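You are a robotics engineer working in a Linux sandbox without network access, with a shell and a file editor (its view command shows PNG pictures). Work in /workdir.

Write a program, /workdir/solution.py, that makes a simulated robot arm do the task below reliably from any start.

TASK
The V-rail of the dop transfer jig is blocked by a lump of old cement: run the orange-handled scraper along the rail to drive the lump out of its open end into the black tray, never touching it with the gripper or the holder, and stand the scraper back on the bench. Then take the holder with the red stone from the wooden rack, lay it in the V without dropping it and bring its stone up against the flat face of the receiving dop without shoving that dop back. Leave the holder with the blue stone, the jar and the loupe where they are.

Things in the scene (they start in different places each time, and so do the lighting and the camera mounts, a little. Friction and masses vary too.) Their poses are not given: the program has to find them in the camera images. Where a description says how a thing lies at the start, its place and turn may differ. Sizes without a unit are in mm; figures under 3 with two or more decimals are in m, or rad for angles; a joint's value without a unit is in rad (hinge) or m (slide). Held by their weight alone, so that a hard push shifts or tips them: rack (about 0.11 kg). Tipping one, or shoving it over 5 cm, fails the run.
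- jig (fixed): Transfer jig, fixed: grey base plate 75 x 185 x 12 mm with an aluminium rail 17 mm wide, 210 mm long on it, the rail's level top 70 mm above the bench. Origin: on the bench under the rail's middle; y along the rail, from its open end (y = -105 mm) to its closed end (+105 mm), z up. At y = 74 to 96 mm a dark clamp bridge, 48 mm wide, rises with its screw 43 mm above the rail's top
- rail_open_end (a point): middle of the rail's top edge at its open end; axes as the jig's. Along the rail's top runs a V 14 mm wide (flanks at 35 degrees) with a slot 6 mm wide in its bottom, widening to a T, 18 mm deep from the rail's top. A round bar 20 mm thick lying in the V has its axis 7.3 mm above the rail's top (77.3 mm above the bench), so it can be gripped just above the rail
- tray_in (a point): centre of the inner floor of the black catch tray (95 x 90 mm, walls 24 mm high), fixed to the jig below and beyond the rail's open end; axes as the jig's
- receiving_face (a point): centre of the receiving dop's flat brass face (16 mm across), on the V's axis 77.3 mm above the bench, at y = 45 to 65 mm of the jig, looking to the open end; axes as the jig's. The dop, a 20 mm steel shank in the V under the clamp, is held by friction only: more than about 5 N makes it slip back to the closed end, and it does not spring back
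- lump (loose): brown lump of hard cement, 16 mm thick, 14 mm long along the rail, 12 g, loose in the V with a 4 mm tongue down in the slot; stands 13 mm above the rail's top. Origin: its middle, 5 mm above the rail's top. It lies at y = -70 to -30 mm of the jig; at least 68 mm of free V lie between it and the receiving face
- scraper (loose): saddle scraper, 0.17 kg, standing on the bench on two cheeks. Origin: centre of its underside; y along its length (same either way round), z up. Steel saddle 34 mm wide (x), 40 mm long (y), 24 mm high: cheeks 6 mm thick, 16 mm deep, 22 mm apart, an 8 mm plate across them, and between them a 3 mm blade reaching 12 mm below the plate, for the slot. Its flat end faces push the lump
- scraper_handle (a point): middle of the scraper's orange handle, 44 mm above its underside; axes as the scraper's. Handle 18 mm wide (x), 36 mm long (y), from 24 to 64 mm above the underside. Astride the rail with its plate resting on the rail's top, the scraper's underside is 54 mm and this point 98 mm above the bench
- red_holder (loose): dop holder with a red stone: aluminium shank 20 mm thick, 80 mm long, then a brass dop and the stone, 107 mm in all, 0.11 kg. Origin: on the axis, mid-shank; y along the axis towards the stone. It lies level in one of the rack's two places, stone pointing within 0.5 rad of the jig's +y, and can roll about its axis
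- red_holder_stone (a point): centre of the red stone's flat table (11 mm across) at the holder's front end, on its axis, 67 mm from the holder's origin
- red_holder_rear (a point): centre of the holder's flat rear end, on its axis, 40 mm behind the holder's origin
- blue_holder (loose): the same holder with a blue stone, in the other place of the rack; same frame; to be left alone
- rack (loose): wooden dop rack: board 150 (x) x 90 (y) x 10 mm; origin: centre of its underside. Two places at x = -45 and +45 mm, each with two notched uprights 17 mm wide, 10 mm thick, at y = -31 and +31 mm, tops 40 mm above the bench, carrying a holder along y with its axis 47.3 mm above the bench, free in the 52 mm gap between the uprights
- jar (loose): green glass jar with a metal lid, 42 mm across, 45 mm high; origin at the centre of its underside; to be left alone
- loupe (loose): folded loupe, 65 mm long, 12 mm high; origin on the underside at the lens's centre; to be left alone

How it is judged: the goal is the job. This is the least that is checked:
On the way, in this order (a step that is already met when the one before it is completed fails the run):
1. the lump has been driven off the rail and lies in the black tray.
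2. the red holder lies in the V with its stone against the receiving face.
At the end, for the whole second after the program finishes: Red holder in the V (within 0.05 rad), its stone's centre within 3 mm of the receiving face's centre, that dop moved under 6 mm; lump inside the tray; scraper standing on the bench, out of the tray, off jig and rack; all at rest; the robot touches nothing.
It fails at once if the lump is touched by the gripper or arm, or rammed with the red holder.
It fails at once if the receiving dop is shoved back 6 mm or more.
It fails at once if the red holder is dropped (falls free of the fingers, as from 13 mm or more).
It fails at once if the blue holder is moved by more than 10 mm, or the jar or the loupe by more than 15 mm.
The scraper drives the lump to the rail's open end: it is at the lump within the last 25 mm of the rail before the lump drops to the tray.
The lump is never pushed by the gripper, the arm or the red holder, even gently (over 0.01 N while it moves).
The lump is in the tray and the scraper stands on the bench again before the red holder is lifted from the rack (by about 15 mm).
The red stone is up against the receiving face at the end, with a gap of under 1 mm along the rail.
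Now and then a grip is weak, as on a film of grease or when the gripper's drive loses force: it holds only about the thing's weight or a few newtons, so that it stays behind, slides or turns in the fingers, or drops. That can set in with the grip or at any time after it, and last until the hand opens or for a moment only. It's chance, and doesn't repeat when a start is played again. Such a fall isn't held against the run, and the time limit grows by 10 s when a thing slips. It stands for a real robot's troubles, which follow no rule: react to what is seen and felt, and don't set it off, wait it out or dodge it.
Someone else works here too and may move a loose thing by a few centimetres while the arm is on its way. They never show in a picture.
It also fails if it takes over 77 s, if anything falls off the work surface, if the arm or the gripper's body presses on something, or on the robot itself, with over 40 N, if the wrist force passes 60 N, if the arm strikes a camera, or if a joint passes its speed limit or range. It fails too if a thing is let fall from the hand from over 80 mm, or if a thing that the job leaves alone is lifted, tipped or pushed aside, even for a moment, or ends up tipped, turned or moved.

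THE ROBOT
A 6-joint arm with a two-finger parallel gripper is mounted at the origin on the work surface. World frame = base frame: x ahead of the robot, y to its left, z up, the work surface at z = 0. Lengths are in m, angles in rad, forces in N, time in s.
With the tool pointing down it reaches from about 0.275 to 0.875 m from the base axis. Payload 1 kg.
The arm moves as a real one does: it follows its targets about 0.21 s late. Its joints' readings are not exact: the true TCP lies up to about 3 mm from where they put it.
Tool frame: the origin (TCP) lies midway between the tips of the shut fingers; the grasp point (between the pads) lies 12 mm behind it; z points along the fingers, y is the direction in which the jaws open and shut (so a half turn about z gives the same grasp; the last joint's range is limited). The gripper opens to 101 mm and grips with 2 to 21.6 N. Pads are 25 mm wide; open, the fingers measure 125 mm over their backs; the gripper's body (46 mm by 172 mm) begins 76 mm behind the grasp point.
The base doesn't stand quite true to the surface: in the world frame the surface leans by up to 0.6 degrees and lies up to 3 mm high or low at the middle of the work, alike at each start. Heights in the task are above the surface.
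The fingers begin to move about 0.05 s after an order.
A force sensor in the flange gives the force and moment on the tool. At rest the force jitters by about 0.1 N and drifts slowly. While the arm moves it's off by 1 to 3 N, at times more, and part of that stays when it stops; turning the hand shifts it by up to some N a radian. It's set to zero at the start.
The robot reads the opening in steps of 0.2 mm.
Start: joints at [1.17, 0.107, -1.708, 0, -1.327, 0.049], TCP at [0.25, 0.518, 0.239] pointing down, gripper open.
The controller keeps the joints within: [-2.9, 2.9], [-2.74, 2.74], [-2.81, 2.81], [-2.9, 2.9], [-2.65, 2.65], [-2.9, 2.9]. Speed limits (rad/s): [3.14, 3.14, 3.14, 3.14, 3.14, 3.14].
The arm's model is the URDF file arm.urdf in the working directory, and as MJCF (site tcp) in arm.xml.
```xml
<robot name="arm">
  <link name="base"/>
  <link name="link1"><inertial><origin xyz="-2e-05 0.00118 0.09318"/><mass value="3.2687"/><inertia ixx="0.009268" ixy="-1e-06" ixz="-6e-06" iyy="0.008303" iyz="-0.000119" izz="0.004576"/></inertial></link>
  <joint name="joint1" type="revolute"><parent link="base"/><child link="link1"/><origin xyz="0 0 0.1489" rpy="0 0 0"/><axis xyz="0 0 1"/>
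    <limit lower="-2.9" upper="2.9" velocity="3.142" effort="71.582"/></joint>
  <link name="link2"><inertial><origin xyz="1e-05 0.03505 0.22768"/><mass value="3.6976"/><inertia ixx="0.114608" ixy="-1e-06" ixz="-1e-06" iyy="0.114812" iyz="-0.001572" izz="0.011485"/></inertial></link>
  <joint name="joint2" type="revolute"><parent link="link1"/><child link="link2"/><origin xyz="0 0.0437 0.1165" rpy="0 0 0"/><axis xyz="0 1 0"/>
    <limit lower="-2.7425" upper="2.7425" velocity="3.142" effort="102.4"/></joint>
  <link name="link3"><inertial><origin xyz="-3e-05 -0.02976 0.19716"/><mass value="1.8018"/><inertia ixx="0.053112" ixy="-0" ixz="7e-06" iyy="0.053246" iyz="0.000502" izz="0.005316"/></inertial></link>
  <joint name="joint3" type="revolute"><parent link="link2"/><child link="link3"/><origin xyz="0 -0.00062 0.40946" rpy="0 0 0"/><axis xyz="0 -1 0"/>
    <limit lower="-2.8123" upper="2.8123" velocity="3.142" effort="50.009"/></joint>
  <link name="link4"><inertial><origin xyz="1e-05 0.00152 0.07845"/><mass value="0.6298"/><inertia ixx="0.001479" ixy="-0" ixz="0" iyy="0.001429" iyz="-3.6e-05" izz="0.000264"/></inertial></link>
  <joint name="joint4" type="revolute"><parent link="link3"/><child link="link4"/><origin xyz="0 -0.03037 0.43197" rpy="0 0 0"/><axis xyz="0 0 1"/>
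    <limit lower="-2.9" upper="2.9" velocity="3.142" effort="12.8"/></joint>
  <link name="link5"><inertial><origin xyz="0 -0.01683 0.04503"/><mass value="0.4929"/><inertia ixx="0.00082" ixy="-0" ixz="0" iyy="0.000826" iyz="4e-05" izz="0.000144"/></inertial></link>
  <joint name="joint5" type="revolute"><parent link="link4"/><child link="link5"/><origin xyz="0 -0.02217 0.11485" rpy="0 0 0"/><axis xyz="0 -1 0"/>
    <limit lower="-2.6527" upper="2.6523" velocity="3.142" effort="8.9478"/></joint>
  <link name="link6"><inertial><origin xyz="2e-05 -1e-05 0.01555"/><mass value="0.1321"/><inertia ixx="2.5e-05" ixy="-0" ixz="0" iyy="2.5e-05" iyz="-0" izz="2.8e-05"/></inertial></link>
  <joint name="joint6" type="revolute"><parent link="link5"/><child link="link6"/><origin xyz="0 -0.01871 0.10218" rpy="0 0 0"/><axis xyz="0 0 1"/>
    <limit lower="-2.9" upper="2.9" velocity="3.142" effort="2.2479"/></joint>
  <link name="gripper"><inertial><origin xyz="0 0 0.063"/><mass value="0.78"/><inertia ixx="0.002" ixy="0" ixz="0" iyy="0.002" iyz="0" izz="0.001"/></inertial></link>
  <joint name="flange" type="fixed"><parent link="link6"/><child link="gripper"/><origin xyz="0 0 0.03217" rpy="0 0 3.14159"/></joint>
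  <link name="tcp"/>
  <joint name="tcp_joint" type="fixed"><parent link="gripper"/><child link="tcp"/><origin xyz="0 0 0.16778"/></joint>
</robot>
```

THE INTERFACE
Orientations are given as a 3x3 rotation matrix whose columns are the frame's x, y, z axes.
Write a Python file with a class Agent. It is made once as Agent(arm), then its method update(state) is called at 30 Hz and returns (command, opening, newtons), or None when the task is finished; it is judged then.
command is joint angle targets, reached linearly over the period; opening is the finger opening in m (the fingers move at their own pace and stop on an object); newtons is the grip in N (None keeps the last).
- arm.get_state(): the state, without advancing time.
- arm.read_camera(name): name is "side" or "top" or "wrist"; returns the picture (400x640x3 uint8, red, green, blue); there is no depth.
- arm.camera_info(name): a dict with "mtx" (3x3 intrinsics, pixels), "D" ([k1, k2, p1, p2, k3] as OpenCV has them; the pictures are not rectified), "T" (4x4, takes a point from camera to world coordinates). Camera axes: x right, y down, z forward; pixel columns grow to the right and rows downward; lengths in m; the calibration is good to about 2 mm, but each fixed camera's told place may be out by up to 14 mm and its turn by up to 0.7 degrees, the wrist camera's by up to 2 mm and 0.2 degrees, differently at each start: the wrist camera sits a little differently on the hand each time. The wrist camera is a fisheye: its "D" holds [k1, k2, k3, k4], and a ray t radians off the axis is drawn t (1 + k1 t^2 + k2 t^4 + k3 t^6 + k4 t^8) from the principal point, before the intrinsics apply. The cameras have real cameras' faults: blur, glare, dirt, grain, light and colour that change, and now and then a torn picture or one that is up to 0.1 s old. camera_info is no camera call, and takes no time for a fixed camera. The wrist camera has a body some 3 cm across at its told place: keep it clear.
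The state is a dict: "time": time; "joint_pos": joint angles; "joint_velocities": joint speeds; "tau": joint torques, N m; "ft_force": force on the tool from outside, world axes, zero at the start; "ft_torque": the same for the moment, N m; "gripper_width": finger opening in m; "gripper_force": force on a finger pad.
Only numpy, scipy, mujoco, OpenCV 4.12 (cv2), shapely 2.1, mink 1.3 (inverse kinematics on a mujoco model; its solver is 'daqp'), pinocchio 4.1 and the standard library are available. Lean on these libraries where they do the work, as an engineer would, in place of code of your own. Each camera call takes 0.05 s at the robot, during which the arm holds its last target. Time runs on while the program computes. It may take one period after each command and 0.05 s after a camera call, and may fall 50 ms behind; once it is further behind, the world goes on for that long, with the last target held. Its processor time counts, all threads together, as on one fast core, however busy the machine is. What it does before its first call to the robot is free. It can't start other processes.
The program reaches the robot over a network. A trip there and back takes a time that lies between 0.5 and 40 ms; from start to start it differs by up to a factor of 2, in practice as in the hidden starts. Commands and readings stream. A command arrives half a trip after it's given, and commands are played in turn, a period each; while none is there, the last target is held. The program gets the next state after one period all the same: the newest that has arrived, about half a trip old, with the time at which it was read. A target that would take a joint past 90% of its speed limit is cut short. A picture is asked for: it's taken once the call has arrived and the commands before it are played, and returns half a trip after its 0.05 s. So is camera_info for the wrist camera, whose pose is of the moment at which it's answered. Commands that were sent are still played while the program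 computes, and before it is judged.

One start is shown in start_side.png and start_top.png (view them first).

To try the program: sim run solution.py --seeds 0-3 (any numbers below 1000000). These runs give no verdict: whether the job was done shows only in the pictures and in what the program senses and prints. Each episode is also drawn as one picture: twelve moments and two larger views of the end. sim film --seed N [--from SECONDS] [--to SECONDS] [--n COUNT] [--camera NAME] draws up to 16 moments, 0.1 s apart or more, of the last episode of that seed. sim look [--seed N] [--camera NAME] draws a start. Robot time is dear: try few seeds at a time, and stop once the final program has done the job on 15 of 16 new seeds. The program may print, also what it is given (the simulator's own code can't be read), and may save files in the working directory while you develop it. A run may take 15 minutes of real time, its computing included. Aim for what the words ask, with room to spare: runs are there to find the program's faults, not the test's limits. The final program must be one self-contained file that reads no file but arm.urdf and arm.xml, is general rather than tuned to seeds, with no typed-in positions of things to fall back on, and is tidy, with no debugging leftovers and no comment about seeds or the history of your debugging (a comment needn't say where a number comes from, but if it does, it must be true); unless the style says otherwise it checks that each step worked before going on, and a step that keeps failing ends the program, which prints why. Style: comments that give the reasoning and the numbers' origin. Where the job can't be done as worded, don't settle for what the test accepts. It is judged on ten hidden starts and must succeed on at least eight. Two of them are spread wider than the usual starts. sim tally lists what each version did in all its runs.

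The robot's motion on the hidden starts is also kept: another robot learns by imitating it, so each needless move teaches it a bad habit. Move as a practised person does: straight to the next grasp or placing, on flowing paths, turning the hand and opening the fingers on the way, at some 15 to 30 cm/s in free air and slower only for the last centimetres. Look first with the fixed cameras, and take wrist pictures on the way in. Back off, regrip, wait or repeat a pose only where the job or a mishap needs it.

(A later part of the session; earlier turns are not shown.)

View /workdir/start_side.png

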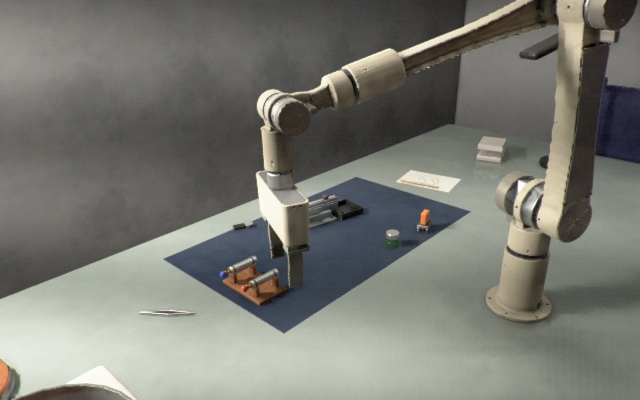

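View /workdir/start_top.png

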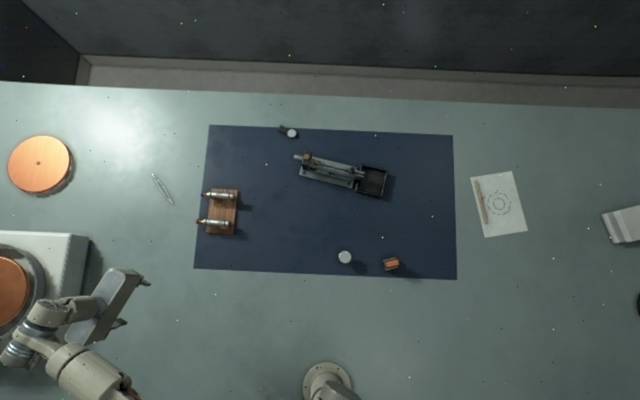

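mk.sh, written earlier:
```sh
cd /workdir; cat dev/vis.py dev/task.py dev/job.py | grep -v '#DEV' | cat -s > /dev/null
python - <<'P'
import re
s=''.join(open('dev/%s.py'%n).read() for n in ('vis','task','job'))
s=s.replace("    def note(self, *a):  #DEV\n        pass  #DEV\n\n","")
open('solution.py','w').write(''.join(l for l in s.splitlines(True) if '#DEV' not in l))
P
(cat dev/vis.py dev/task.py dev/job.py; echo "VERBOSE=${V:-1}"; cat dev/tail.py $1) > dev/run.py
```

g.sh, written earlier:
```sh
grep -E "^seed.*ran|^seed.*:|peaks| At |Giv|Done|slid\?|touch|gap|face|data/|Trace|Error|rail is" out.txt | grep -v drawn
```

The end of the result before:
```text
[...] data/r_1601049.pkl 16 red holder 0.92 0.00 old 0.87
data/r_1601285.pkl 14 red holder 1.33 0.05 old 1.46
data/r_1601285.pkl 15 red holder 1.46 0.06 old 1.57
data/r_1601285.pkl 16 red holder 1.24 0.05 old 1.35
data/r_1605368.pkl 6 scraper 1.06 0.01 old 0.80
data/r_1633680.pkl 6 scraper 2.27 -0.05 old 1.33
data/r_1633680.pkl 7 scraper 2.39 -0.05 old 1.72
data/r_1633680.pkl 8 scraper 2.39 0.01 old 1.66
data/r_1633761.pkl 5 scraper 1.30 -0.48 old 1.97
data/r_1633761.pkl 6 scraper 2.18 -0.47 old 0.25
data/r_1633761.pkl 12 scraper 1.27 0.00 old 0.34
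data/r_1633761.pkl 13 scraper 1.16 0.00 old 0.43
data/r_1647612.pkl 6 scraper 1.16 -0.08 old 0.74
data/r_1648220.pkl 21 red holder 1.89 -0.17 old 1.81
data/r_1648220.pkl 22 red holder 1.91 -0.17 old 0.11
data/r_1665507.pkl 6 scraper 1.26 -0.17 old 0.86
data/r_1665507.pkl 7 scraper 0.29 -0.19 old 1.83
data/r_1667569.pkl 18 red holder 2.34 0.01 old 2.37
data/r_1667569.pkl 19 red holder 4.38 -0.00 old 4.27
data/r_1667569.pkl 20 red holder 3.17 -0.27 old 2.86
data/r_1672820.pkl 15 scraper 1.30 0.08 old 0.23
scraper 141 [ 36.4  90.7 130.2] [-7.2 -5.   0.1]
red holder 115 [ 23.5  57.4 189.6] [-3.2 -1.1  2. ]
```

```bash
cd /workdir; python - <<'E'
import sys; sys.path.insert(0,'dev'); from ed import edit
edit('dev/job.py',
("        strayed = np.linalg.norm(np.subtract(","        self.note('held'",'''        moves = view.project(apply(T, model.points)) - view.project(apply(expected, model.points))
        strayed = np.linalg.norm(moves, axis=1).mean()      # pixels
'''),
("        results = []\n        for drop in","    def sight_lump",'''        # The scraper's weight hangs below the pads, so it can hardly turn; and being small it gives a
        # vaguer fit than the holder. Lesser changes than these are left to the touch when setting down.
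        pitches, least_slide, least_turn = ([0], 7 * MM, 0.2) if self.held is self.scraper else (
            [-0.5, -0.25, 0, 0.25, 0.5], 4 * MM, 0.1)
        results = []
        for drop, pitch in itertools.product(np.arange(0, self.held.top, 7 * MM), pitches):
            guess = view.tool @ pose(rotvec=(0, pitch, 0)) @ shift(z=drop) @ self.in_hand
            results.append(fit(view, model, guess, (3e-4, 0.006, 0.006, 0.05, 0.002, 0.002), 8.0))
            if len(results) % 3 == 0:
                yield
        quality, T = best(results)
        change = offset(expected, T)
        self.note('slid?', quality, change * 1e3)  #DEV
        changed = np.linalg.norm(change[:3]) > least_slide or abs(change[3]) > least_turn
        if changed and quality > self.grip_quality - 0.2:
            self.in_hand, self.slid = inv(view.tool) @ T, True

'''),
("        # A miss stops it higher","        self.motion.move(at_height(goal, self.hand()[2] + 1",'''        # A miss stops it higher: the scraper's blade on a flank by 9 mm, the stone on the dop by 13.
        if high > (7 if self.held is self.scraper else 10) * MM:
            self.misses += 1
            self.slid |= self.misses > 1        # twice points to a slide that the camera overlooked
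            raise Mishap(f"the {self.held.name} stopped {high / MM:.0f} mm above its seat on the rail")
'''),
("        self.squint = 0.0 ","        self.misses = 0                     # how often since then it has missed its seat on the rail\n        self.squint = 0.0 "),
("self.held, self.in_hand, self.slid = thing, inv(view.tool) @ T, False","self.held, self.in_hand, self.slid, self.misses = thing, inv(view.tool) @ T, False, 0"),
("        if self.held is self.holder or self.on_rail(self.holder):\n            guess = self.face\n","        if self.scraped:\n            guess = self.face       # known by now, and the holder's brass would mislead a search\n"),
("        if thing.pose is None:\n            return False\n",""),
("        # Both lie on the V's axis, so only their places along it are left to find.\n","        # Only the places along the V are left to find. A held holder may be off the V's floor.\n"),
("        _, nose = fit(view, HOLDER_NOSE, dop @ shift(y=offset(dop, T)[1]), spread, 3.0)\n","        _, y, z = offset(dop, T)[:3]\n        _, nose = fit(view, HOLDER_NOSE, dop @ shift(0, y, z if z > 3 * MM else 0), spread, 3.0)\n"),
("self.sight_gap(self.wrist_view(), self.holder.pose)","self.sight_gap(self.wrist_view(), self.jig @ shift(0, self.face - STONE_AHEAD, V_AXIS))"),
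("        quality, dop = fit(view, DOP, jig @ shift(0, guess, V_AXIS), (3e-4, 0.004, 3e-4, 1e-3, 1e-3, 1e-3), 5.0, blockers)","        spread = (3e-4, 0.004, 3e-4, 1e-3, 1e-3, 1e-3)      # it can only slide along the V\n        quality, dop = fit(view, DOP, jig @ shift(0, guess, V_AXIS), spread, 5.0, blockers)"),
("        if quality < GOOD_FIT:\n            return None\n        self.faces","        if quality < 0.4:       # it lies in the clamp's shadow, and so fits less well than the others\n            return None\n        self.faces"),
("        brown, place = richest(view, self.jig, (-43, 44), (TRAY_Y[0] + 4, TRAY_Y[1] - 4), 10 * MM, (9, 9), brownness, carried)\n        self.note('lump', brown, place * 1e3)","        floor = (TRAY_Y[0] + 4, TRAY_Y[1] - 4)\n        brown, _ = richest(view, self.jig, (-43, 44), floor, 10 * MM, (9, 9), brownness, carried)\n        self.note('lump', brown, _ * 1e3)"),
("        return abs(x) < 5 * MM and abs(y) < -RAIL_END and abs(z - height) < 7 * MM and thing.pose[:3, 1] @ self.jig[:3, 1] > 0.99","        aligned = thing.pose[:3, 1] @ self.jig[:3, 1] > 0.99\n        return aligned and abs(x) < 5 * MM and abs(y) < -RAIL_END and abs(z - height) < 7 * MM"),
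("        self.grip_quality, T = fit(view, thing.model, view.tool @ guess, (0.003, 0.004, 0.003, 0.005, 0.002, 0.003), 8.0)","        spread = (0.003, 0.004, 0.003, 0.005, 0.002, 0.003)\n        self.grip_quality, T = fit(view, thing.model, view.tool @ guess, spread, 8.0)"),
("        return T[2, 2] > 0.99 and T[2, 3] < 8 * MM and not JIG_FOOTPRINT.intersects(shapely.Polygon(corners[:, :2] / MM))","        clear = not JIG_FOOTPRINT.intersects(shapely.Polygon(corners[:, :2] / MM))\n        return clear and T[2, 2] > 0.99 and T[2, 3] < 8 * MM"),
("        if not self.faces:\n            yield from self.pass_by","        if self.stand is None:      # the first way there leads past the jig\n            yield from self.pass_by"),
("            view = self.wrist_view()\n            yield from self.sight_jig(view, afresh=True)\n","        yield from self.pick(self.scraper)","            yield from self.sight_jig(self.wrist_view(), afresh=True)\n"),
)
E
sh dev/mk.sh; awk 'length>120{print FILENAME": "FNR": "length}' solution.py; cat > dev/a16.py <<'E'
from lib import *
class F(Agent):
    def __init__(s):
        s.scraper=Thing("scraper", SCRAPER,0,0,.027,0); s.holder = Thing("red holder", HOLDER,0,0,.018,0)
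c=0
for f in sorted(glob.glob('data/r_*'))[3:]:
    P,L,N=load(f)
    for n in N:
        if n[2][0]=='in hand':
            a=None; nxt=[q for q in P[n[1]+1:] if q['cam']=='wrist']
            if nxt and nxt[0]['held']:
                a=F(); a.held=a.scraper if nxt[0]['held']=='scraper' else a.holder; v=mk(P[n[1]])
                a.grip_quality,T=fit(v,a.held.model,v.tool@nxt[0]['in_hand'],(0.003, 0.004, 0.003, 0.005, 0.002, 0.003),8.); a.in_hand=inv(v.tool)@T
        if n[2][0]=='held' and a:
            a.slid=False; ih=a.in_hand; run(a.sight_held(mk(P[n[1]]))); c+=1
            if a.slid: print(f,n[1],a.held.name,offset(ih,a.in_hand)*1e3)
print(c)
E
python dev/a16.py; awk '/^seed 107: ran/,/^seed 108/' out.txt | sed -n '4,10p'; python dev/multi.py 1672820:1,2,3
```

View /workdir/m.png

```text
data/r_1591411.pkl 19 red holder [ -0.   -0.8  -4.7 -28.5  -0.    0.1]
data/r_1633761.pkl 5 scraper [ -0.1  -4.3 -26.2 -55.9  -1.   -0.2]
data/r_1648220.pkl 21 red holder [ -0.    0.2  -7.1 167.9   1.4   1. ]
data/r_1667569.pkl 19 red holder [ -0.   -2.    3.5 -45.1  -0.    0.3]
data/r_1667569.pkl 20 red holder [ -0.1  -1.8  -1.6 101.4  -0.6   0.5]
256
    0.53 #0 survey 0.79 0.89 [539.5  31.5   0. ][  0   0 133] [ 413.1 -320.3    0. ][   0    0 -500]
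    3.07 #1 jig [0.56, 0.62] [538.8  48.3  -1.6][  2   1 101]
    3.10 #1 brass 9.11 43.00
    3.10 #1 dop 0.12 47.92
    3.10 #1 empty 9.47 13.79
    4.16 #2 scraper 0.56 [ 411.  -308.6   -0.3][   0    0 -373]
    4.92 #3 scraper 0.65 [ 411.4 -310.7   -2. ][  -1    0 -486]
```

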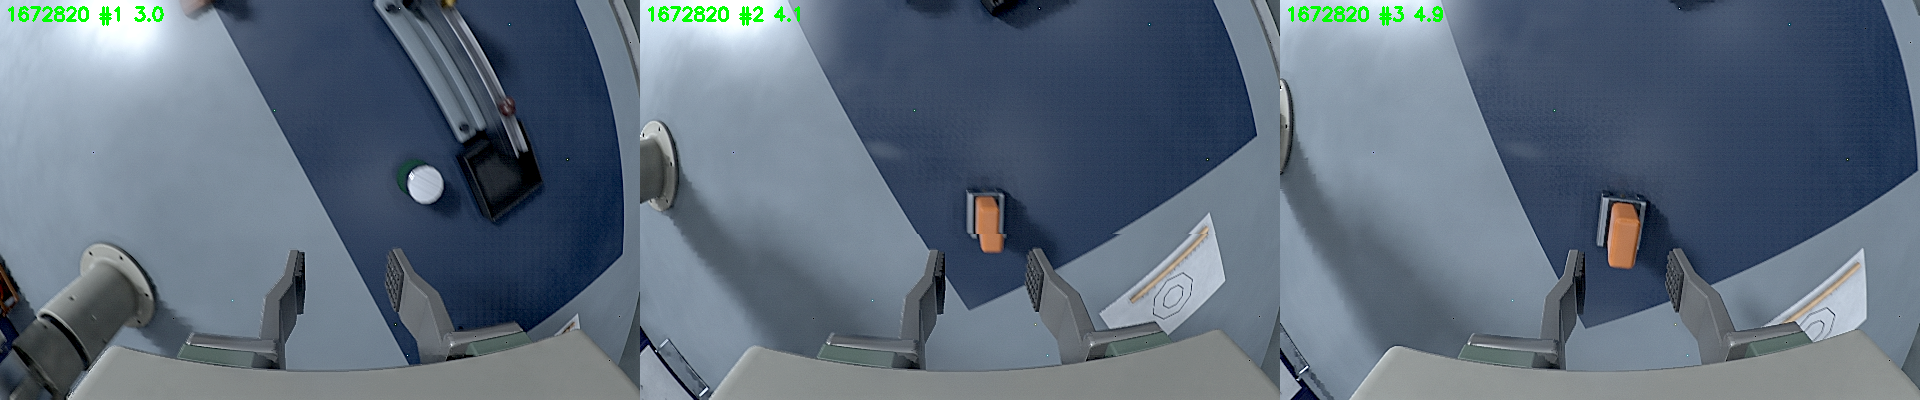

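```bash
cd /workdir; python - <<'E'
import sys; sys.path.insert(0,'dev'); from ed import edit
edit('dev/job.py',
("    def pass_by(self, y):","    # ---- the holder",'''    def pass_by(self, y):
        """Waits until the jig's point at `y` is in the middle of the travelling wrist camera's picture
        (20 mm to its side of the fingers), or the hand is about to arrive."""
        way = np.sign((self.motion.goal - self.hand())[:3] @ self.tool()[:3, 0])
        while self.motion.time_left() > 0.5 and (offset(self.tool(), self.jig @ shift(y=y))[0] - 20 * MM) * way > 0:
            yield from self.tick()

'''),("self.pass_by(-0.02)","self.pass_by(20 * MM)"),("self.pass_by(-0.19)","self.pass_by(TRAY_Y[0] * MM)"))
E
sh dev/mk.sh; sim run dev/run.py --seeds 108-111 > out.txt; sh dev/g.sh; grep "#1 " out.txt; cat > dev/sp.py <<'E'
from lib import *
im=np.full((700,1800,3),255,'u1')
P,L,N=load(max(glob.glob('data/r_*'),key=os.path.getmtime)); t=np.array([l[0]['time'] for l in L]); H=np.array([l[2] for l in L]); v=np.linalg.norm(np.diff(H[:,:3],axis=0),axis=1)/np.diff(t)
cv2.polylines(im,[np.c_[t[1:]*60,690-v*2000].astype('i4')],0,(255,0,0),2); cv2.polylines(im,[np.c_[t*60,690-H[:,2]*2000].astype('i4')],0,(0,0,255),1)
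for s in range(30): cv2.putText(im,str(s),(s*60,15),0,.5,0)
for p in P: cv2.circle(im,(int(p['after']['time']*60),40),4,(0,150,0),-1)
cv2.imwrite('m.png',im)
E
python dev/sp.py
```

View /workdir/m.png

```text
seed 108: ran (31.26 s)
  peaks (forces smoothed over 0.04 s; joint_speed as a share of its limit): {'wrist_N': 6.69, 'joint_speed': 0.25}; upsets: ['scraper was moved 27 mm at 2.9 s']
    6.48 #5 slid? 0.68 [  0.2  -0.5 -28.9  25.2   0.4   0.1]
    At 6.5 s the scraper slid in the fingers.
    At 6.5 s the scraper slipped out of the fingers.
    14.48 #12 touch [ 0.5  0.   1.1  0.1 -0. ]
    18.98 #13 touch [ 1.  -0.4 -2.   0.3 -0.5]
    27.45 #20 touch [ 0.3  0.   2.2  1.  -0.3]
    28.88 #21 gap 0.70 0.61 [-0.6 -0.1  2.4 -1.5 -1.2  0.5]
    28.88 #21 face True
    29.95 #22 gap 0.74 0.00 [-0.  -0.4 -0.7  3.2 -1.2  3.1]
    Done: the lump is in the tray and the red stone is against the receiving face.
    data/r_1690688.pkl
seed 109: ran (27.38 s)
  peaks (forces smoothed over 0.04 s; joint_speed as a share of its limit): {'wrist_N': 8.48, 'joint_speed': 0.25}
    10.03 #7 touch [ 1.1  0.3 -0.7  0.5  0.5]
    14.75 #8 touch [ 1.3 -0.5 -0.9  0.2 -1. ]
    23.33 #15 touch [ 0.3  0.1  1.6  1.7 -0.4]
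    24.97 #16 gap 0.68 0.16 [-0.   0.1  1.9  2.6  0.5  3.3]
    24.97 #16 face True
    26.07 #17 gap 0.75 -0.01 [ 0.3 -0.4 -1.5  0.5 -0.1  3.8]
    Done: the lump is in the tray and the red stone is against the receiving face.
    data/r_1689459.pkl
seed 110: ran (25.9 s)
  peaks (forces smoothed over 0.04 s; joint_speed as a share of its limit): {'wrist_N': 6.02, 'joint_speed': 0.24}
    9.28 #7 touch [ 1.   0.1 -0.   0.4 -0.1]
    13.38 #8 touch [ 0.9 -0.2  0.6  0.  -0.5]
    21.93 #15 touch [ 0.7 -0.   1.6  1.8 -0.3]
    23.49 #16 gap 0.66 0.51 [-0.9 -0.   2.2 -2.4 -1.2 -2.1]
    23.49 #16 face True
    24.59 #17 gap 0.70 -0.19 [ 0.2 -0.3 -1.2  4.3 -1.1  3.4]
    Done: the lump is in the tray and the red stone is against the receiving face.
    data/r_1689253.pkl
seed 111: ran (32.42 s)
  peaks (forces smoothed over 0.04 s; joint_speed as a share of its limit): {'wrist_N': 6.49, 'joint_speed': 0.24}
    6.43 #5 slid? 0.64 [  0.1   0.3 -23.9  37.5  -0.2   0. ]
    At 6.4 s the scraper slid in the fingers.
    At 6.5 s the scraper slipped out of the fingers.
    14.32 #12 touch [ 1.1 -0.2  0.   0.3 -0.8]
    19.02 #13 touch [ 1.2 -0.6 -1.   0.2 -0.1]
    28.57 #20 touch [ 0.6 -0.1  0.2  0.1 -0.3]
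    30.00 #21 gap 0.71 0.08 [-0.7 -0.4  0.5 -0.3 -1.   2.3]
    30.00 #21 face True
    31.10 #22 gap 0.76 -0.19 [ 0.4 -0.5 -1.1 -0.3 -0.7  0.9]
    Done: the lump is in the tray and the red stone is against the receiving face.
    data/r_1690789.pkl
    2.87 #1 jig [0.42, 0.7] [687.  -55.5  -6.6][  1   0 -53]
    2.90 #1 brass 43.84 48.00
    2.90 #1 dop 0.48 51.37
    2.63 #1 jig [0.48, 0.53] [508.5 119.6  -1.5][ -2  -1 -76]
    2.67 #1 brass 27.31 56.00
    2.67 #1 dop 0.41 55.72
    2.64 #1 jig [0.32, 0.63] [613.   63.2  -0.5][ 4  1 -1]
    2.67 #1 brass 52.41 48.00
    2.67 #1 dop 0.61 48.50
    2.77 #1 jig [0.54, 0.61] [665.4 -96.2  -0.8][ 4  1 76]
    2.80 #1 brass 3.52 25.00
    2.80 #1 dop 0.51 49.59
```

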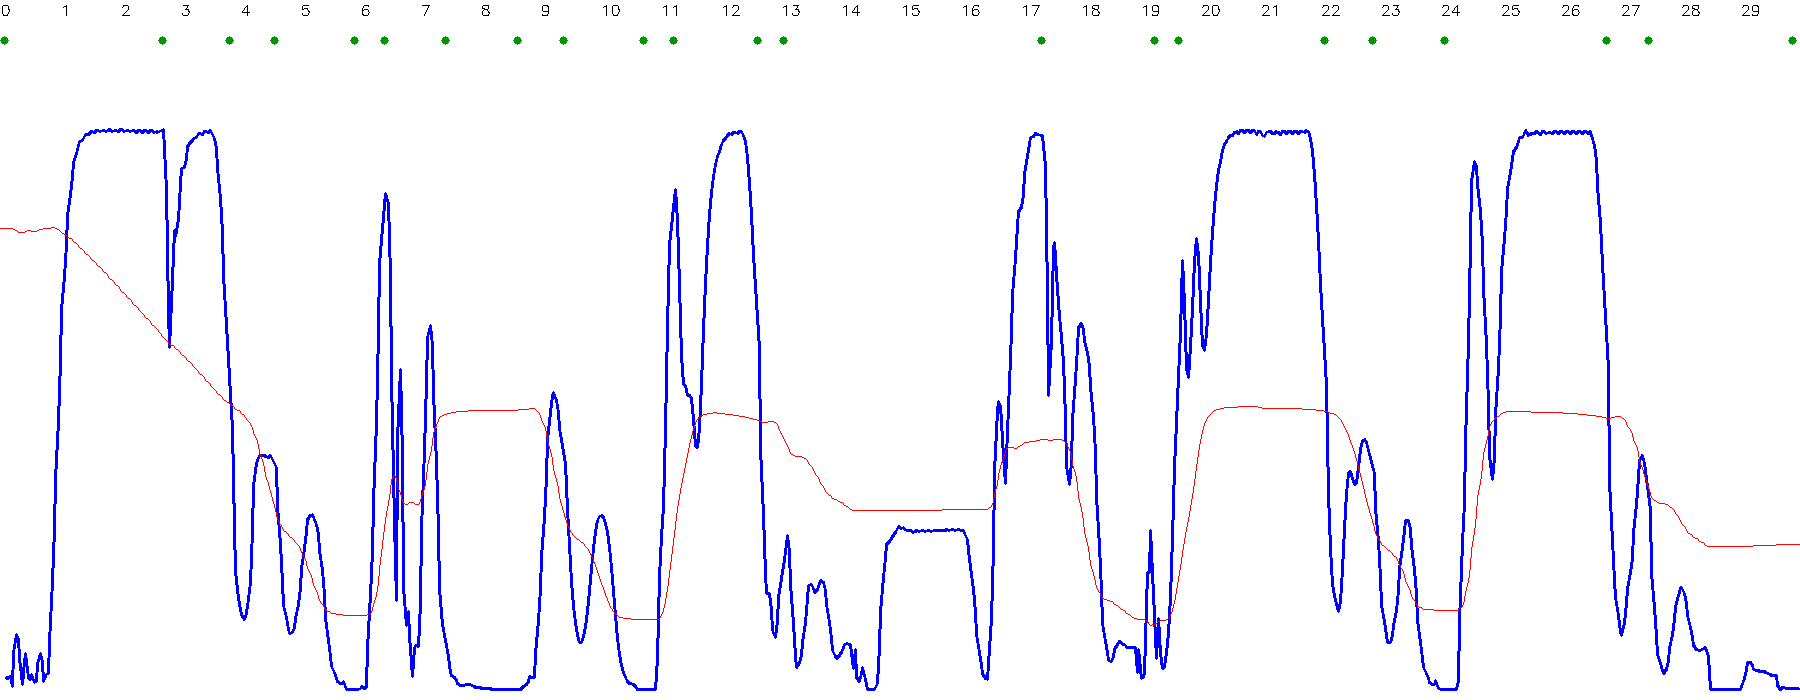

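```bash
cd /workdir && sh dev/mk.sh; wc -l solution.py; sed -n 1,420p solution.py
```

```bash
cd /workdir && sed -n 420,820p solution.py
```

```bash
cd /workdir && sed -n 820,1250p solution.py
```

```text
1195 solution.py
"""Clears the transfer jig's rail with the scraper, then lays the red holder in the V against the receiving dop.

Seeing:  each thing is a few convex parts. The top camera finds it roughly by correlation with a
         painting of those parts; the wrist camera finds it finely by fitting their edges. The held
         thing and the rail are measured by the same camera, so its mounting error cancels.
Moving:  overlapping straight strokes, corrected on the way in; the last millimetres go by feel.
Doing:   the job is a generator that yields once per control period. A step that goes wrong raises
         Mishap; the thing is then looked for afresh and the step is taken up where matters stand.
"""
import itertools

import cv2
import mink
import mujoco
import numpy as np
import shapely
from scipy.spatial import ConvexHull

cv2.setNumThreads(1)    # the time of all threads counts, so more of them gain nothing

MM = 1e-3
UP = np.array([0.0, 0.0, 1.0])


# ---------------------------------------------------------------- poses

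def pose(position=(0, 0, 0), rotvec=(0, 0, 0)):
    T = np.eye(4)
    T[:3, :3] = cv2.Rodrigues(np.array(rotvec, float))[0]
    T[:3, 3] = position
    return T


def shift(x=0.0, y=0.0, z=0.0):
    return pose((x, y, z))


def turn(yaw):
    return pose(rotvec=(0, 0, yaw))


def inv(T):
    return np.linalg.inv(T)


def apply(T, points):
    return np.asarray(points) @ T[:3, :3].T + T[:3, 3]


def offset(A, B):
    """Pose B seen from pose A, as position and rotation vector."""
    D = inv(A) @ B
    return np.r_[D[:3, 3], cv2.Rodrigues(D[:3, :3])[0].ravel()]


def wrap(angle):
    return (angle + np.pi) % (2 * np.pi) - np.pi


def yaw_of(T):
    """Turn about the vertical of a thing whose y axis is about level."""
    return np.arctan2(-T[0, 1], T[1, 1])


# ---------------------------------------------------------------- shapes of the things

# Colours (red, green, blue) roughly as the cameras show them. Matching is by normalised
# correlation, so only their differences count.
MAT, BLACK, DARK, GREY, METAL = (50, 62, 85), (38, 38, 38), (60, 62, 66), (100, 105, 112), (150, 155, 158)
BRASS, ORANGE, WOOD, RED = (180, 140, 65), (200, 105, 55), (135, 90, 60), (170, 35, 40)

# For strongly coloured parts: the mix of channels that falls on leaving the part's outline.
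HUES = {BRASS: (0.6, 0.4, -1.0), ORANGE: (1.0, -0.3, -0.7), RED: (1.0, -0.8, -0.2)}


def box(x, y, z, colour, chamfer=0.0):
    """A convex part as (corners in m, colour), from its extents in mm."""
    corners = np.array(list(itertools.product(x, y, z)), float)
    if chamfer:
        inward = chamfer * np.sign(corners.mean(0) - corners)
        corners = np.vstack([corners + inward * (1 - axis) for axis in np.eye(3)])
    return corners * MM, colour


def lathe(profile, colour, centre=(0, 0, 0), upright=False):
    """A convex round part from (station, radius) pairs in mm, along y or upright."""
    angles = np.arange(20) * np.pi / 10
    points = np.array([(r * np.cos(a), s, r * np.sin(a)) for s, r in profile for a in angles])
    return ((points[:, [0, 2, 1]] if upright else points) + centre) * MM, colour


def moved(parts, T):
    return [(apply(T, corners), colour) for corners, colour in parts]


class Solid:
    """Convex parts that can hide what lies behind them."""

    def __init__(self, parts):
        self.parts = parts
        self.hulls = [ConvexHull(corners) for corners, _ in parts]
        planes = [np.unique(hull.equations.round(6), axis=0) for hull in self.hulls]
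        self.planes = np.vstack(planes)
        self.first_plane = np.cumsum([0] + [len(p) for p in planes[:-1]])

    def hides(self, points, eye):
        """Whether the sight line to each point cuts a part (all in the solid's frame)."""
        # The parts are shrunk by 0.2 mm so that they don't hide their own edges.
        at_point = points @ self.planes[:, :3].T + self.planes[:, 3] + 0.2 * MM
        slope = (eye - points) @ self.planes[:, :3].T + 1e-12
        crossing = -at_point / slope
        enter = np.maximum.reduceat(np.where(slope < 0, crossing, 0), self.first_plane, axis=1)
        leave = np.minimum.reduceat(np.where(slope > 0, crossing, 1), self.first_plane, axis=1)
        return (np.maximum(enter, 0) < np.minimum(leave, 1)).any(1)


class Model(Solid):
    """A solid with sample points along its edges. `anchor` is the place of its most telling
    features in its own frame; the `plain` parts are painted and hide, but give no edges."""

    def __init__(self, parts, anchor, plain=(), spacing=3.0):
        super().__init__(list(parts) + list(plain))
        self.anchor = np.array(anchor) * MM
        rows = []
        for (corners, colour), hull in zip(parts, self.hulls):
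            for i, j in ((i, j) for i, near in enumerate(hull.neighbors) for j in near if i < j):
                n1, n2 = hull.equations[[i, j], :3]
                if n1 @ n2 > 0.999:
                    continue
                a, b = corners[np.intersect1d(hull.simplices[i], hull.simplices[j])]
                length = np.linalg.norm(b - a)
                count = max(1, round(length / (spacing * MM)))
                for u in (np.arange(count) + 0.5) / count:
                    rows.append((a + u * (b - a), (b - a) / length, n1, n2, HUES.get(colour, (0, 0, 0))))
        self.points, self.tangents, self.n1, self.n2, self.hues = np.array(rows).transpose(1, 0, 2)
        # Creases blunter than 50 degrees (chamfers, facets) show too faintly to be used.
        self.sharp = (self.n1 * self.n2).sum(1) < np.cos(np.radians(50))

    def edges(self, eye):
        """Indices of the edge points that show from `eye`, and which are on a part's outline."""
        sight = eye - self.points
        front1, front2 = (sight * self.n1).sum(1) > 0, (sight * self.n2).sum(1) > 0
        outline = front1 != front2
        index = np.flatnonzero(outline | (front1 & front2 & self.sharp))
        index = index[~self.hides(self.points[index], eye)]
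        return index, outline[index]


# Sizes are the task's where it gives them; the others (knob, bridge height, the rail's foot,
# where plate and tray lie, the profiles of dops and stone, rings, collar) were measured in wrist pictures.
RAIL_TOP, RAIL_END, V_AXIS = 70 * MM, -105 * MM, 77.3 * MM
RACK_AXIS, SHANK_RADIUS, STONE_AHEAD = 47.3 * MM, 10 * MM, 67 * MM
SCRAPER_HALF, ASTRIDE = 20 * MM, 54 * MM
TRAY_X, TRAY_Y = (-47.5, 47.5), (-182, -92)


def rail_half(side):
    section = [(3, 52), (3, 67.2), (7, 70), (8.5, 70), (8.5, 52)]
    return np.array([(side * x, y, z) for x, z in section for y in (-105, 105)]) * MM, METAL


def dop_parts():
    """The receiving dop, from the centre of its face."""
    return [lathe([(0, 8), (4.5, 8), (9.7, 5)], BRASS), lathe([(8, 5), (14.7, 5)], BRASS),
            lathe([(14.7, 10), (80.7, 10)], METAL)]


def holder_parts(stone):
    """The two black rings on the shank are the best marks of its place along its axis."""
    shank = [(-40, -31.4, METAL), (-31.4, -28.2, BLACK), (-28.2, 29.9, METAL),
             (29.9, 33.1, BLACK), (33.1, 39.5, METAL)]
    return [lathe([(a, 10), (b, 10)], colour) for a, b, colour in shank] + [
        lathe([(39, 7.2), (49.5, 4.5)], BRASS), lathe([(47.5, 4.5), (55.7, 6.2)], BRASS),
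        lathe([(54.7, 4.6), (62, 9.1), (67, 5.5)], stone)]


JIG = Model([box((-37.5, 37.5), (-80, 105), (0, 12), GREY), rail_half(-1), rail_half(1),
             box((-24, 24), (74, 96), (90, 100), DARK), box(TRAY_X, TRAY_Y, (0, 24), BLACK),
             lathe([(107, 9), (113, 9)], BRASS, (0, 85, 0), upright=True)],
            anchor=(0, 0, 70), spacing=4.0,
            plain=[box((-18, 18), (-74, 105), (12, 32), GREY), box((-8.5, 8.5), (-105, 105), (32, 52), DARK),
                   box((-24, 24), (74, 96), (50, 90), DARK), lathe([(62, 10), (140, 10)], METAL, (0, 0, 77.3))])
CLAMP = Solid([box((-25, 25), (73, 97), (88, 101), DARK), box((-10, 10), (75, 95), (101, 114), BRASS)])
DOP = Model(dop_parts(), (0, 0, 0), spacing=2.0)
SCRAPER = Model([box((-9, 9), (-18, 18), (28, 64), ORANGE, chamfer=2), box((-17, 17), (-20, 20), (16, 24), GREY),
                 box((-17, -11), (-20, 20), (0, 16), DARK), box((11, 17), (-20, 20), (0, 16), DARK)],
                anchor=(0, 0, 60), spacing=2.0, plain=[box((-11.5, 11.5), (-19, 19), (24, 28), BLACK)])
HOLDER = Model(holder_parts(RED), anchor=(0, 61.5, 0))
# Just the parts on either side of the contact, to measure the gap by.
DOP_HEAD = Model(DOP.parts[:1], (0, 0, 0), DOP.parts[1:], spacing=1.0)
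HOLDER_NOSE = Model(HOLDER.parts[3:], (0, 0, 0), HOLDER.parts[:3], spacing=2.0)
JIG_FOOTPRINT = shapely.box(-37.5, -80, 37.5, 105) | shapely.box(TRAY_X[0], TRAY_Y[0], TRAY_X[1], TRAY_Y[1])
# The rack with both holders, from the origin of the one at its -x side. The stones are left grey.
RACK = Model(holder_parts(GREY), (0, 0, 0), moved(holder_parts(GREY), shift(90 * MM))
             + moved([box((-75, 75), (-45, 45), (0, 10), WOOD)], shift(45 * MM, 0, -RACK_AXIS)))

# The hand in the tool frame, a little oversize.
PALM = Solid([box((-25, 25), (-90, 90), (-130, -84), DARK)])
FINGERS = {side: Solid([box((-14, 14), (side, 10 * side), (-30, 1), DARK),
                        box((-16, 16), (4 * side, 17 * side), (-80, -22), DARK)]) for side in (-1, 1)}


# ---------------------------------------------------------------- finding things in pictures

class View:
    """A picture with the camera that took it, and the (solid, pose) pairs that block its sight."""

    def __init__(self, picture, info, T, blockers=(), tool=None):
        # The slight blur takes out grain and the halos of the cameras' sharpening.
        self.picture = cv2.GaussianBlur(picture.astype(np.float32), (0, 0), 0.8)
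        self.tool = tool    # for a wrist picture, the tool's pose when it was taken
        self.K, self.D = np.array(info["mtx"], float), np.array(info["D"], float)
        self.T, self.eye, self.blockers = T, T[:3, 3], list(blockers)

    def project(self, points):
        local = ((points - self.eye) @ self.T[:3, :3]).reshape(1, -1, 3)
        local[..., 2] = np.maximum(local[..., 2], 1e-3)
        lens = cv2.fisheye if len(self.D) == 4 else cv2
        pixels = lens.projectPoints(local, np.zeros(3), np.zeros(3), self.K, self.D)[0]
        return pixels.reshape(*points.shape[:-1], 2)

    def sample(self, pixels):
        return cv2.remap(self.picture, pixels.astype(np.float32), None, cv2.INTER_LINEAR,
                         borderMode=cv2.BORDER_REPLICATE)

    def shows(self, points, blockers=()):
        pixels = self.project(points)
        seen = ((pixels > 4) & (pixels < np.array(self.picture.shape[1::-1]) - 5)).all(1)
        for solid, T in self.blockers + list(blockers):
            back = inv(T)
            seen &= ~solid.hides(apply(back, points), apply(back, self.eye))
        return seen

    def plan(self, centre, half, cell):
        """The picture laid out on the level plane through `centre`: columns along x, rows along y.
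        The lens is smooth, so every fourth cell is projected and the rest interpolated."""
        n = np.ceil(np.asarray(half) / cell / 2).astype(int)
        x, y = [(np.arange(k) - (k - 1) / 2) * 4 * cell for k in n + 2]
        grid = centre + np.stack([*np.meshgrid(x, y), np.zeros((len(y), len(x)))], -1)
        pixels = cv2.resize(self.project(grid), None, fx=4, fy=4)
        return self.sample(pixels[4:-4, 4:-4])


def contrasts(picture):
    """Brightness, red against green and yellow against blue. Colour is weighted up, as
    glints and shadows change it less than they do brightness."""
    mix = np.array([[0.2, 0.2, 0.2], [2.0, -2.0, 0.0], [0.7, 0.7, -1.4]], np.float32)
    return cv2.transform(picture, mix)


def paint(model, T, eye, centre, cell, ground):
    """The model at pose T as `View.plan` would show it, with a margin of `ground` colour.
    Returns the painting and the place of its middle relative to `centre`."""
    outlines = []
    for corners, colour in model.parts:
        points = apply(T, corners)
        flat = eye + (points - eye) * ((centre[2] - eye[2]) / (points[:, 2:] - eye[2]))
        outlines.append((points[:, 2].max(), (flat - centre)[:, :2] / cell, colour))
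    every = np.vstack([flat for _, flat, _ in outlines])
    middle = (every.min(0) + every.max(0)) / 2
    size = np.ceil(np.ptp(every, axis=0) + 16 * MM / cell).astype(int)
    canvas = np.full((3 * size[1], 3 * size[0], 3), ground, np.uint8)
    for _, flat, colour in sorted(outlines, key=lambda outline: outline[0]):
        corners = np.round((flat - middle + size / 2) * 3 - 0.5).astype(np.int32)
        cv2.fillConvexPoly(canvas, cv2.convexHull(corners), colour)
    return cv2.resize(canvas, tuple(size), interpolation=cv2.INTER_AREA).astype(np.float32), middle * cell


def find(view, model, rest, yaws, reach, cell, ground=MAT):
    """Coarse search: the model, lying as at pose `rest`, is turned by each of `yaws` and slid up
    to `reach` over the bench. Returns the best correlation and its pose."""
    centre = apply(rest, model.anchor)
    paintings = []
    for yaw in yaws:
        T = shift(*centre) @ turn(yaw) @ shift(*-centre) @ rest
        paintings.append((T, *paint(model, T, view.eye, centre, cell, ground)))
    extent = np.max([np.array(p.shape[1::-1]) * cell / 2 + abs(middle) for _, p, middle in paintings], 0)
    plan = contrasts(view.plan(centre, extent + reach, cell))
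    best = (-1.0, rest)
    for T, painting, middle in paintings:
        scores = cv2.matchTemplate(plan, contrasts(painting), cv2.TM_CCOEFF_NORMED)
        x, y = [(np.arange(n) - (n - 1) / 2) * cell - m for n, m in zip(scores.shape[::-1], middle)]
        within_x, within_y = np.broadcast_to(reach, 2) + cell
        scores[abs(y) > within_y] = scores[:, abs(x) > within_x] = -1
        _, score, _, (column, row) = cv2.minMaxLoc(scores)
        if score > best[0]:
            best = (score, shift(x[column], y[row]) @ T)
    return best


def fit(view, model, guess, spread, reach=6.0, blockers=()):
    """Fine pose: pulls the model's edges onto the picture's, looking `reach` pixels to each side.
    `spread` is how far (m, rad, in the model's axes) the truth may lie from `guess`.
    Returns the share of the edge points that found an edge, and the pose."""
    T, weight_of_guess = guess, np.diag(np.asarray(spread, float) ** -2)
    for window in (reach, reach / 2, 1.5):
        index, outline = model.edges(apply(inv(T), view.eye))
        seen = view.shows(apply(T, model.points[index]), blockers)
        index, outline = index[seen], outline[seen]
        if len(index) < 15:
            return 0.0, guess
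        points = model.points[index]
        pixels = view.project(apply(T, points + 1e-4 * np.vstack([np.zeros(3), np.eye(3)])[:, None]))
        motion = (pixels[1:] - pixels[0]).transpose(1, 2, 0) / 1e-4    # pixels per m, model axes
        along = np.einsum("nij,nj->ni", motion, model.tangents[index])
        along /= np.linalg.norm(along, axis=1, keepdims=True) + 1e-9
        normal = along[:, ::-1] * (1, -1)
        gradient = np.einsum("ni,nij->nj", normal, motion)
        outward = np.where((gradient * (model.n1 + model.n2)[index]).sum(1) < 0, -1, 1)[:, None]
        normal, gradient = normal * outward, gradient * outward
        J = np.hstack([gradient, np.cross(points, gradient)])

        # Edge strength along each normal, averaged over three lines side by side.
        stations = np.arange(-window - 2, window + 2.1, 0.5)
        line = pixels[0][:, None] + stations[:, None] * normal[:, None]
        colours = sum(view.sample(line + k * along[:, None]) for k in (-1.2, 0, 1.2)) / 3
        fall, stations = colours[:, :-2] - colours[:, 2:], stations[1:-1]
        hue = model.hues[index] * outline[:, None]
        strength = np.where(hue.any(1)[:, None], np.einsum("nsc,nc->ns", fall, hue).clip(0),
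                            np.linalg.norm(contrasts(fall), axis=2))
        # Candidates are the local peaks, placed by a parabola. A step of a few grey levels per
        # pixel is grain; the vote saturates above that, so that glints can't outvote plain edges.
        before, here, after = strength[:, :-2], strength[:, 1:-1], strength[:, 2:]
        peak = (here > before) & (here >= after)
        places = stations[1:-1] + 0.25 * peak * (after - before) / (2 * here - before - after + 1e-6)
        votes = peak * here ** 2 / (here ** 2 + 25) * here / (here.max(1, keepdims=True) + 1e-6)

        step, drift = np.zeros(6), offset(guess, T)
        for tolerance in np.geomspace(window / 1.5, max(window / 4, 0.7), 5):
            pull = votes * np.exp(-0.5 * ((places - (J @ step)[:, None]) / tolerance) ** 2)
            total = pull.sum(1) + 1e-9
            wanted = (pull * places).sum(1) / total
            weight = total / (total + 0.15)
            # Neighbouring points err alike, so each counts as good to 1.5 pixels only.
            JW = J.T * weight / 1.5 ** 2
            step = np.linalg.solve(JW @ J + weight_of_guess, JW @ wanted - weight_of_guess @ drift)
        T = T @ pose(step[:3], step[3:])
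    return weight.mean(), T


def best(results):
    return max(results, key=lambda result: result[0])


def search(view, model, rest, yaws, reach, cell, ground=MAT):
    """`find` twice over: the second, finer pass paints the model as seen where the first found it.
    Yields between the slices of its work, so that the arm can be kept moving."""
    results = []
    places = np.prod(np.broadcast_to(reach, 2)) / cell ** 2
    for some in np.array_split(yaws, min(len(yaws), 1 + int(len(yaws) * places / 16000))):     # about a period each
        results.append(find(view, model, rest, some, reach, cell, ground))
        yield
    step = yaws[1] - yaws[0]
    return find(view, model, best(results)[1], np.linspace(-step, step, 7), 4 * cell, cell / 2, ground)


def richest(view, frame, xs, ys, z, size, measure, blockers=(), cell=1):
    """Scans a level grid (mm, in `frame`) for the patch of `size` cells where `measure` of the
    colours is highest. Returns by how much it stands out there, and that point in the frame."""
    x, y = np.meshgrid(np.arange(*xs, cell) * MM, np.arange(*ys, cell) * MM)
    points = np.stack([x, y, np.full(x.shape, z)], -1)
    values = measure(view.sample(view.project(apply(frame, points))))
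    coarse = apply(frame, points[::2, ::2])
    seen = view.shows(coarse.reshape(-1, 3), blockers).reshape(coarse.shape[:2])
    seen = seen.repeat(2, 0).repeat(2, 1)[:x.shape[0], :x.shape[1]]
    usual = np.median(values[seen]) if seen.any() else 0.0
    means = cv2.blur((values - usual) * seen, size, borderType=cv2.BORDER_CONSTANT)
    return means.max(), points.reshape(-1, 3)[means.argmax()]


def brassiness(colours):
    return colours @ HUES[BRASS]


def brownness(colours):
    """Red beyond what the surroundings have for so much green, whatever the light and shade."""
    red, green = colours[..., 0], colours[..., 1]
    return red - green * np.median((red + 1) / (green + 1))


def redness(colours):
    """Above zero for the red stone only: wood, brass and the handle have more green than blue."""
    red, green, blue = np.moveaxis(colours, -1, 0)
    return np.maximum(red - np.maximum(green, blue) - 2 * np.maximum(green - blue, 0), 0) / (red + 30)


def spot_scraper(view, rest, turning, reach):
    """Coarse pose of the scraper in a wrist picture, up to `reach` and `turning` from `rest`."""
    yaws = np.arange(-turning, turning + 0.1, 0.2)
    if reach > 0.1:
        # Far to the side it shows other faces, so its turn is told only once its place is known.
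        _, T = find(view, SCRAPER, rest, yaws[::3], reach, 5 * MM)
        rest, reach = shift(*apply(T, SCRAPER.anchor) - apply(rest, SCRAPER.anchor)) @ rest, 25 * MM
        yield
    match, T = yield from search(view, SCRAPER, rest, yaws, reach, 3.5 * MM)
    return T if match > 0.55 else None


def spot_holder(view, rest, turning, reach):
    """The same for the red holder. Its shank takes on the look of its surroundings, so the stone is
    found first; the rest lies where brass next to it is followed by two edges 20 mm apart."""
    stone, span = apply(rest, HOLDER.anchor), (-reach / MM, reach / MM)
    red, place = richest(view, shift(*stone), span, span, 0, (4, 4), redness, cell=2 if reach < 0.2 else 3)
    if red < 0.3:       # the stone gives about 0.5 to 0.7, anything else less than 0.3
        return None
    yield
    poses = [shift(*stone + place) @ turn(yaw) @ shift(*-stone) @ rest for yaw in np.arange(-turning, turning, 0.03)]

    def colours(xs, ys):
        points = np.array([(x, y, 0) for x in xs for y in ys]) * MM
        return view.sample(view.project(np.array([apply(T, points) for T in poses])))

    shank = np.arange(-35, 36, 5)
    inside = colours((-7, 7), shank)
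    steps = np.linalg.norm(contrasts(inside - colours((-13, 13), shank)), axis=2)
    edges = steps.reshape(len(poses), 2, -1).min(1).mean(1)
    neck = brassiness(colours((-2, 2), (43, 47, 51))).mean(1) - brassiness(inside).mean(1)
    return poses[np.argmax(edges * neck)]
```

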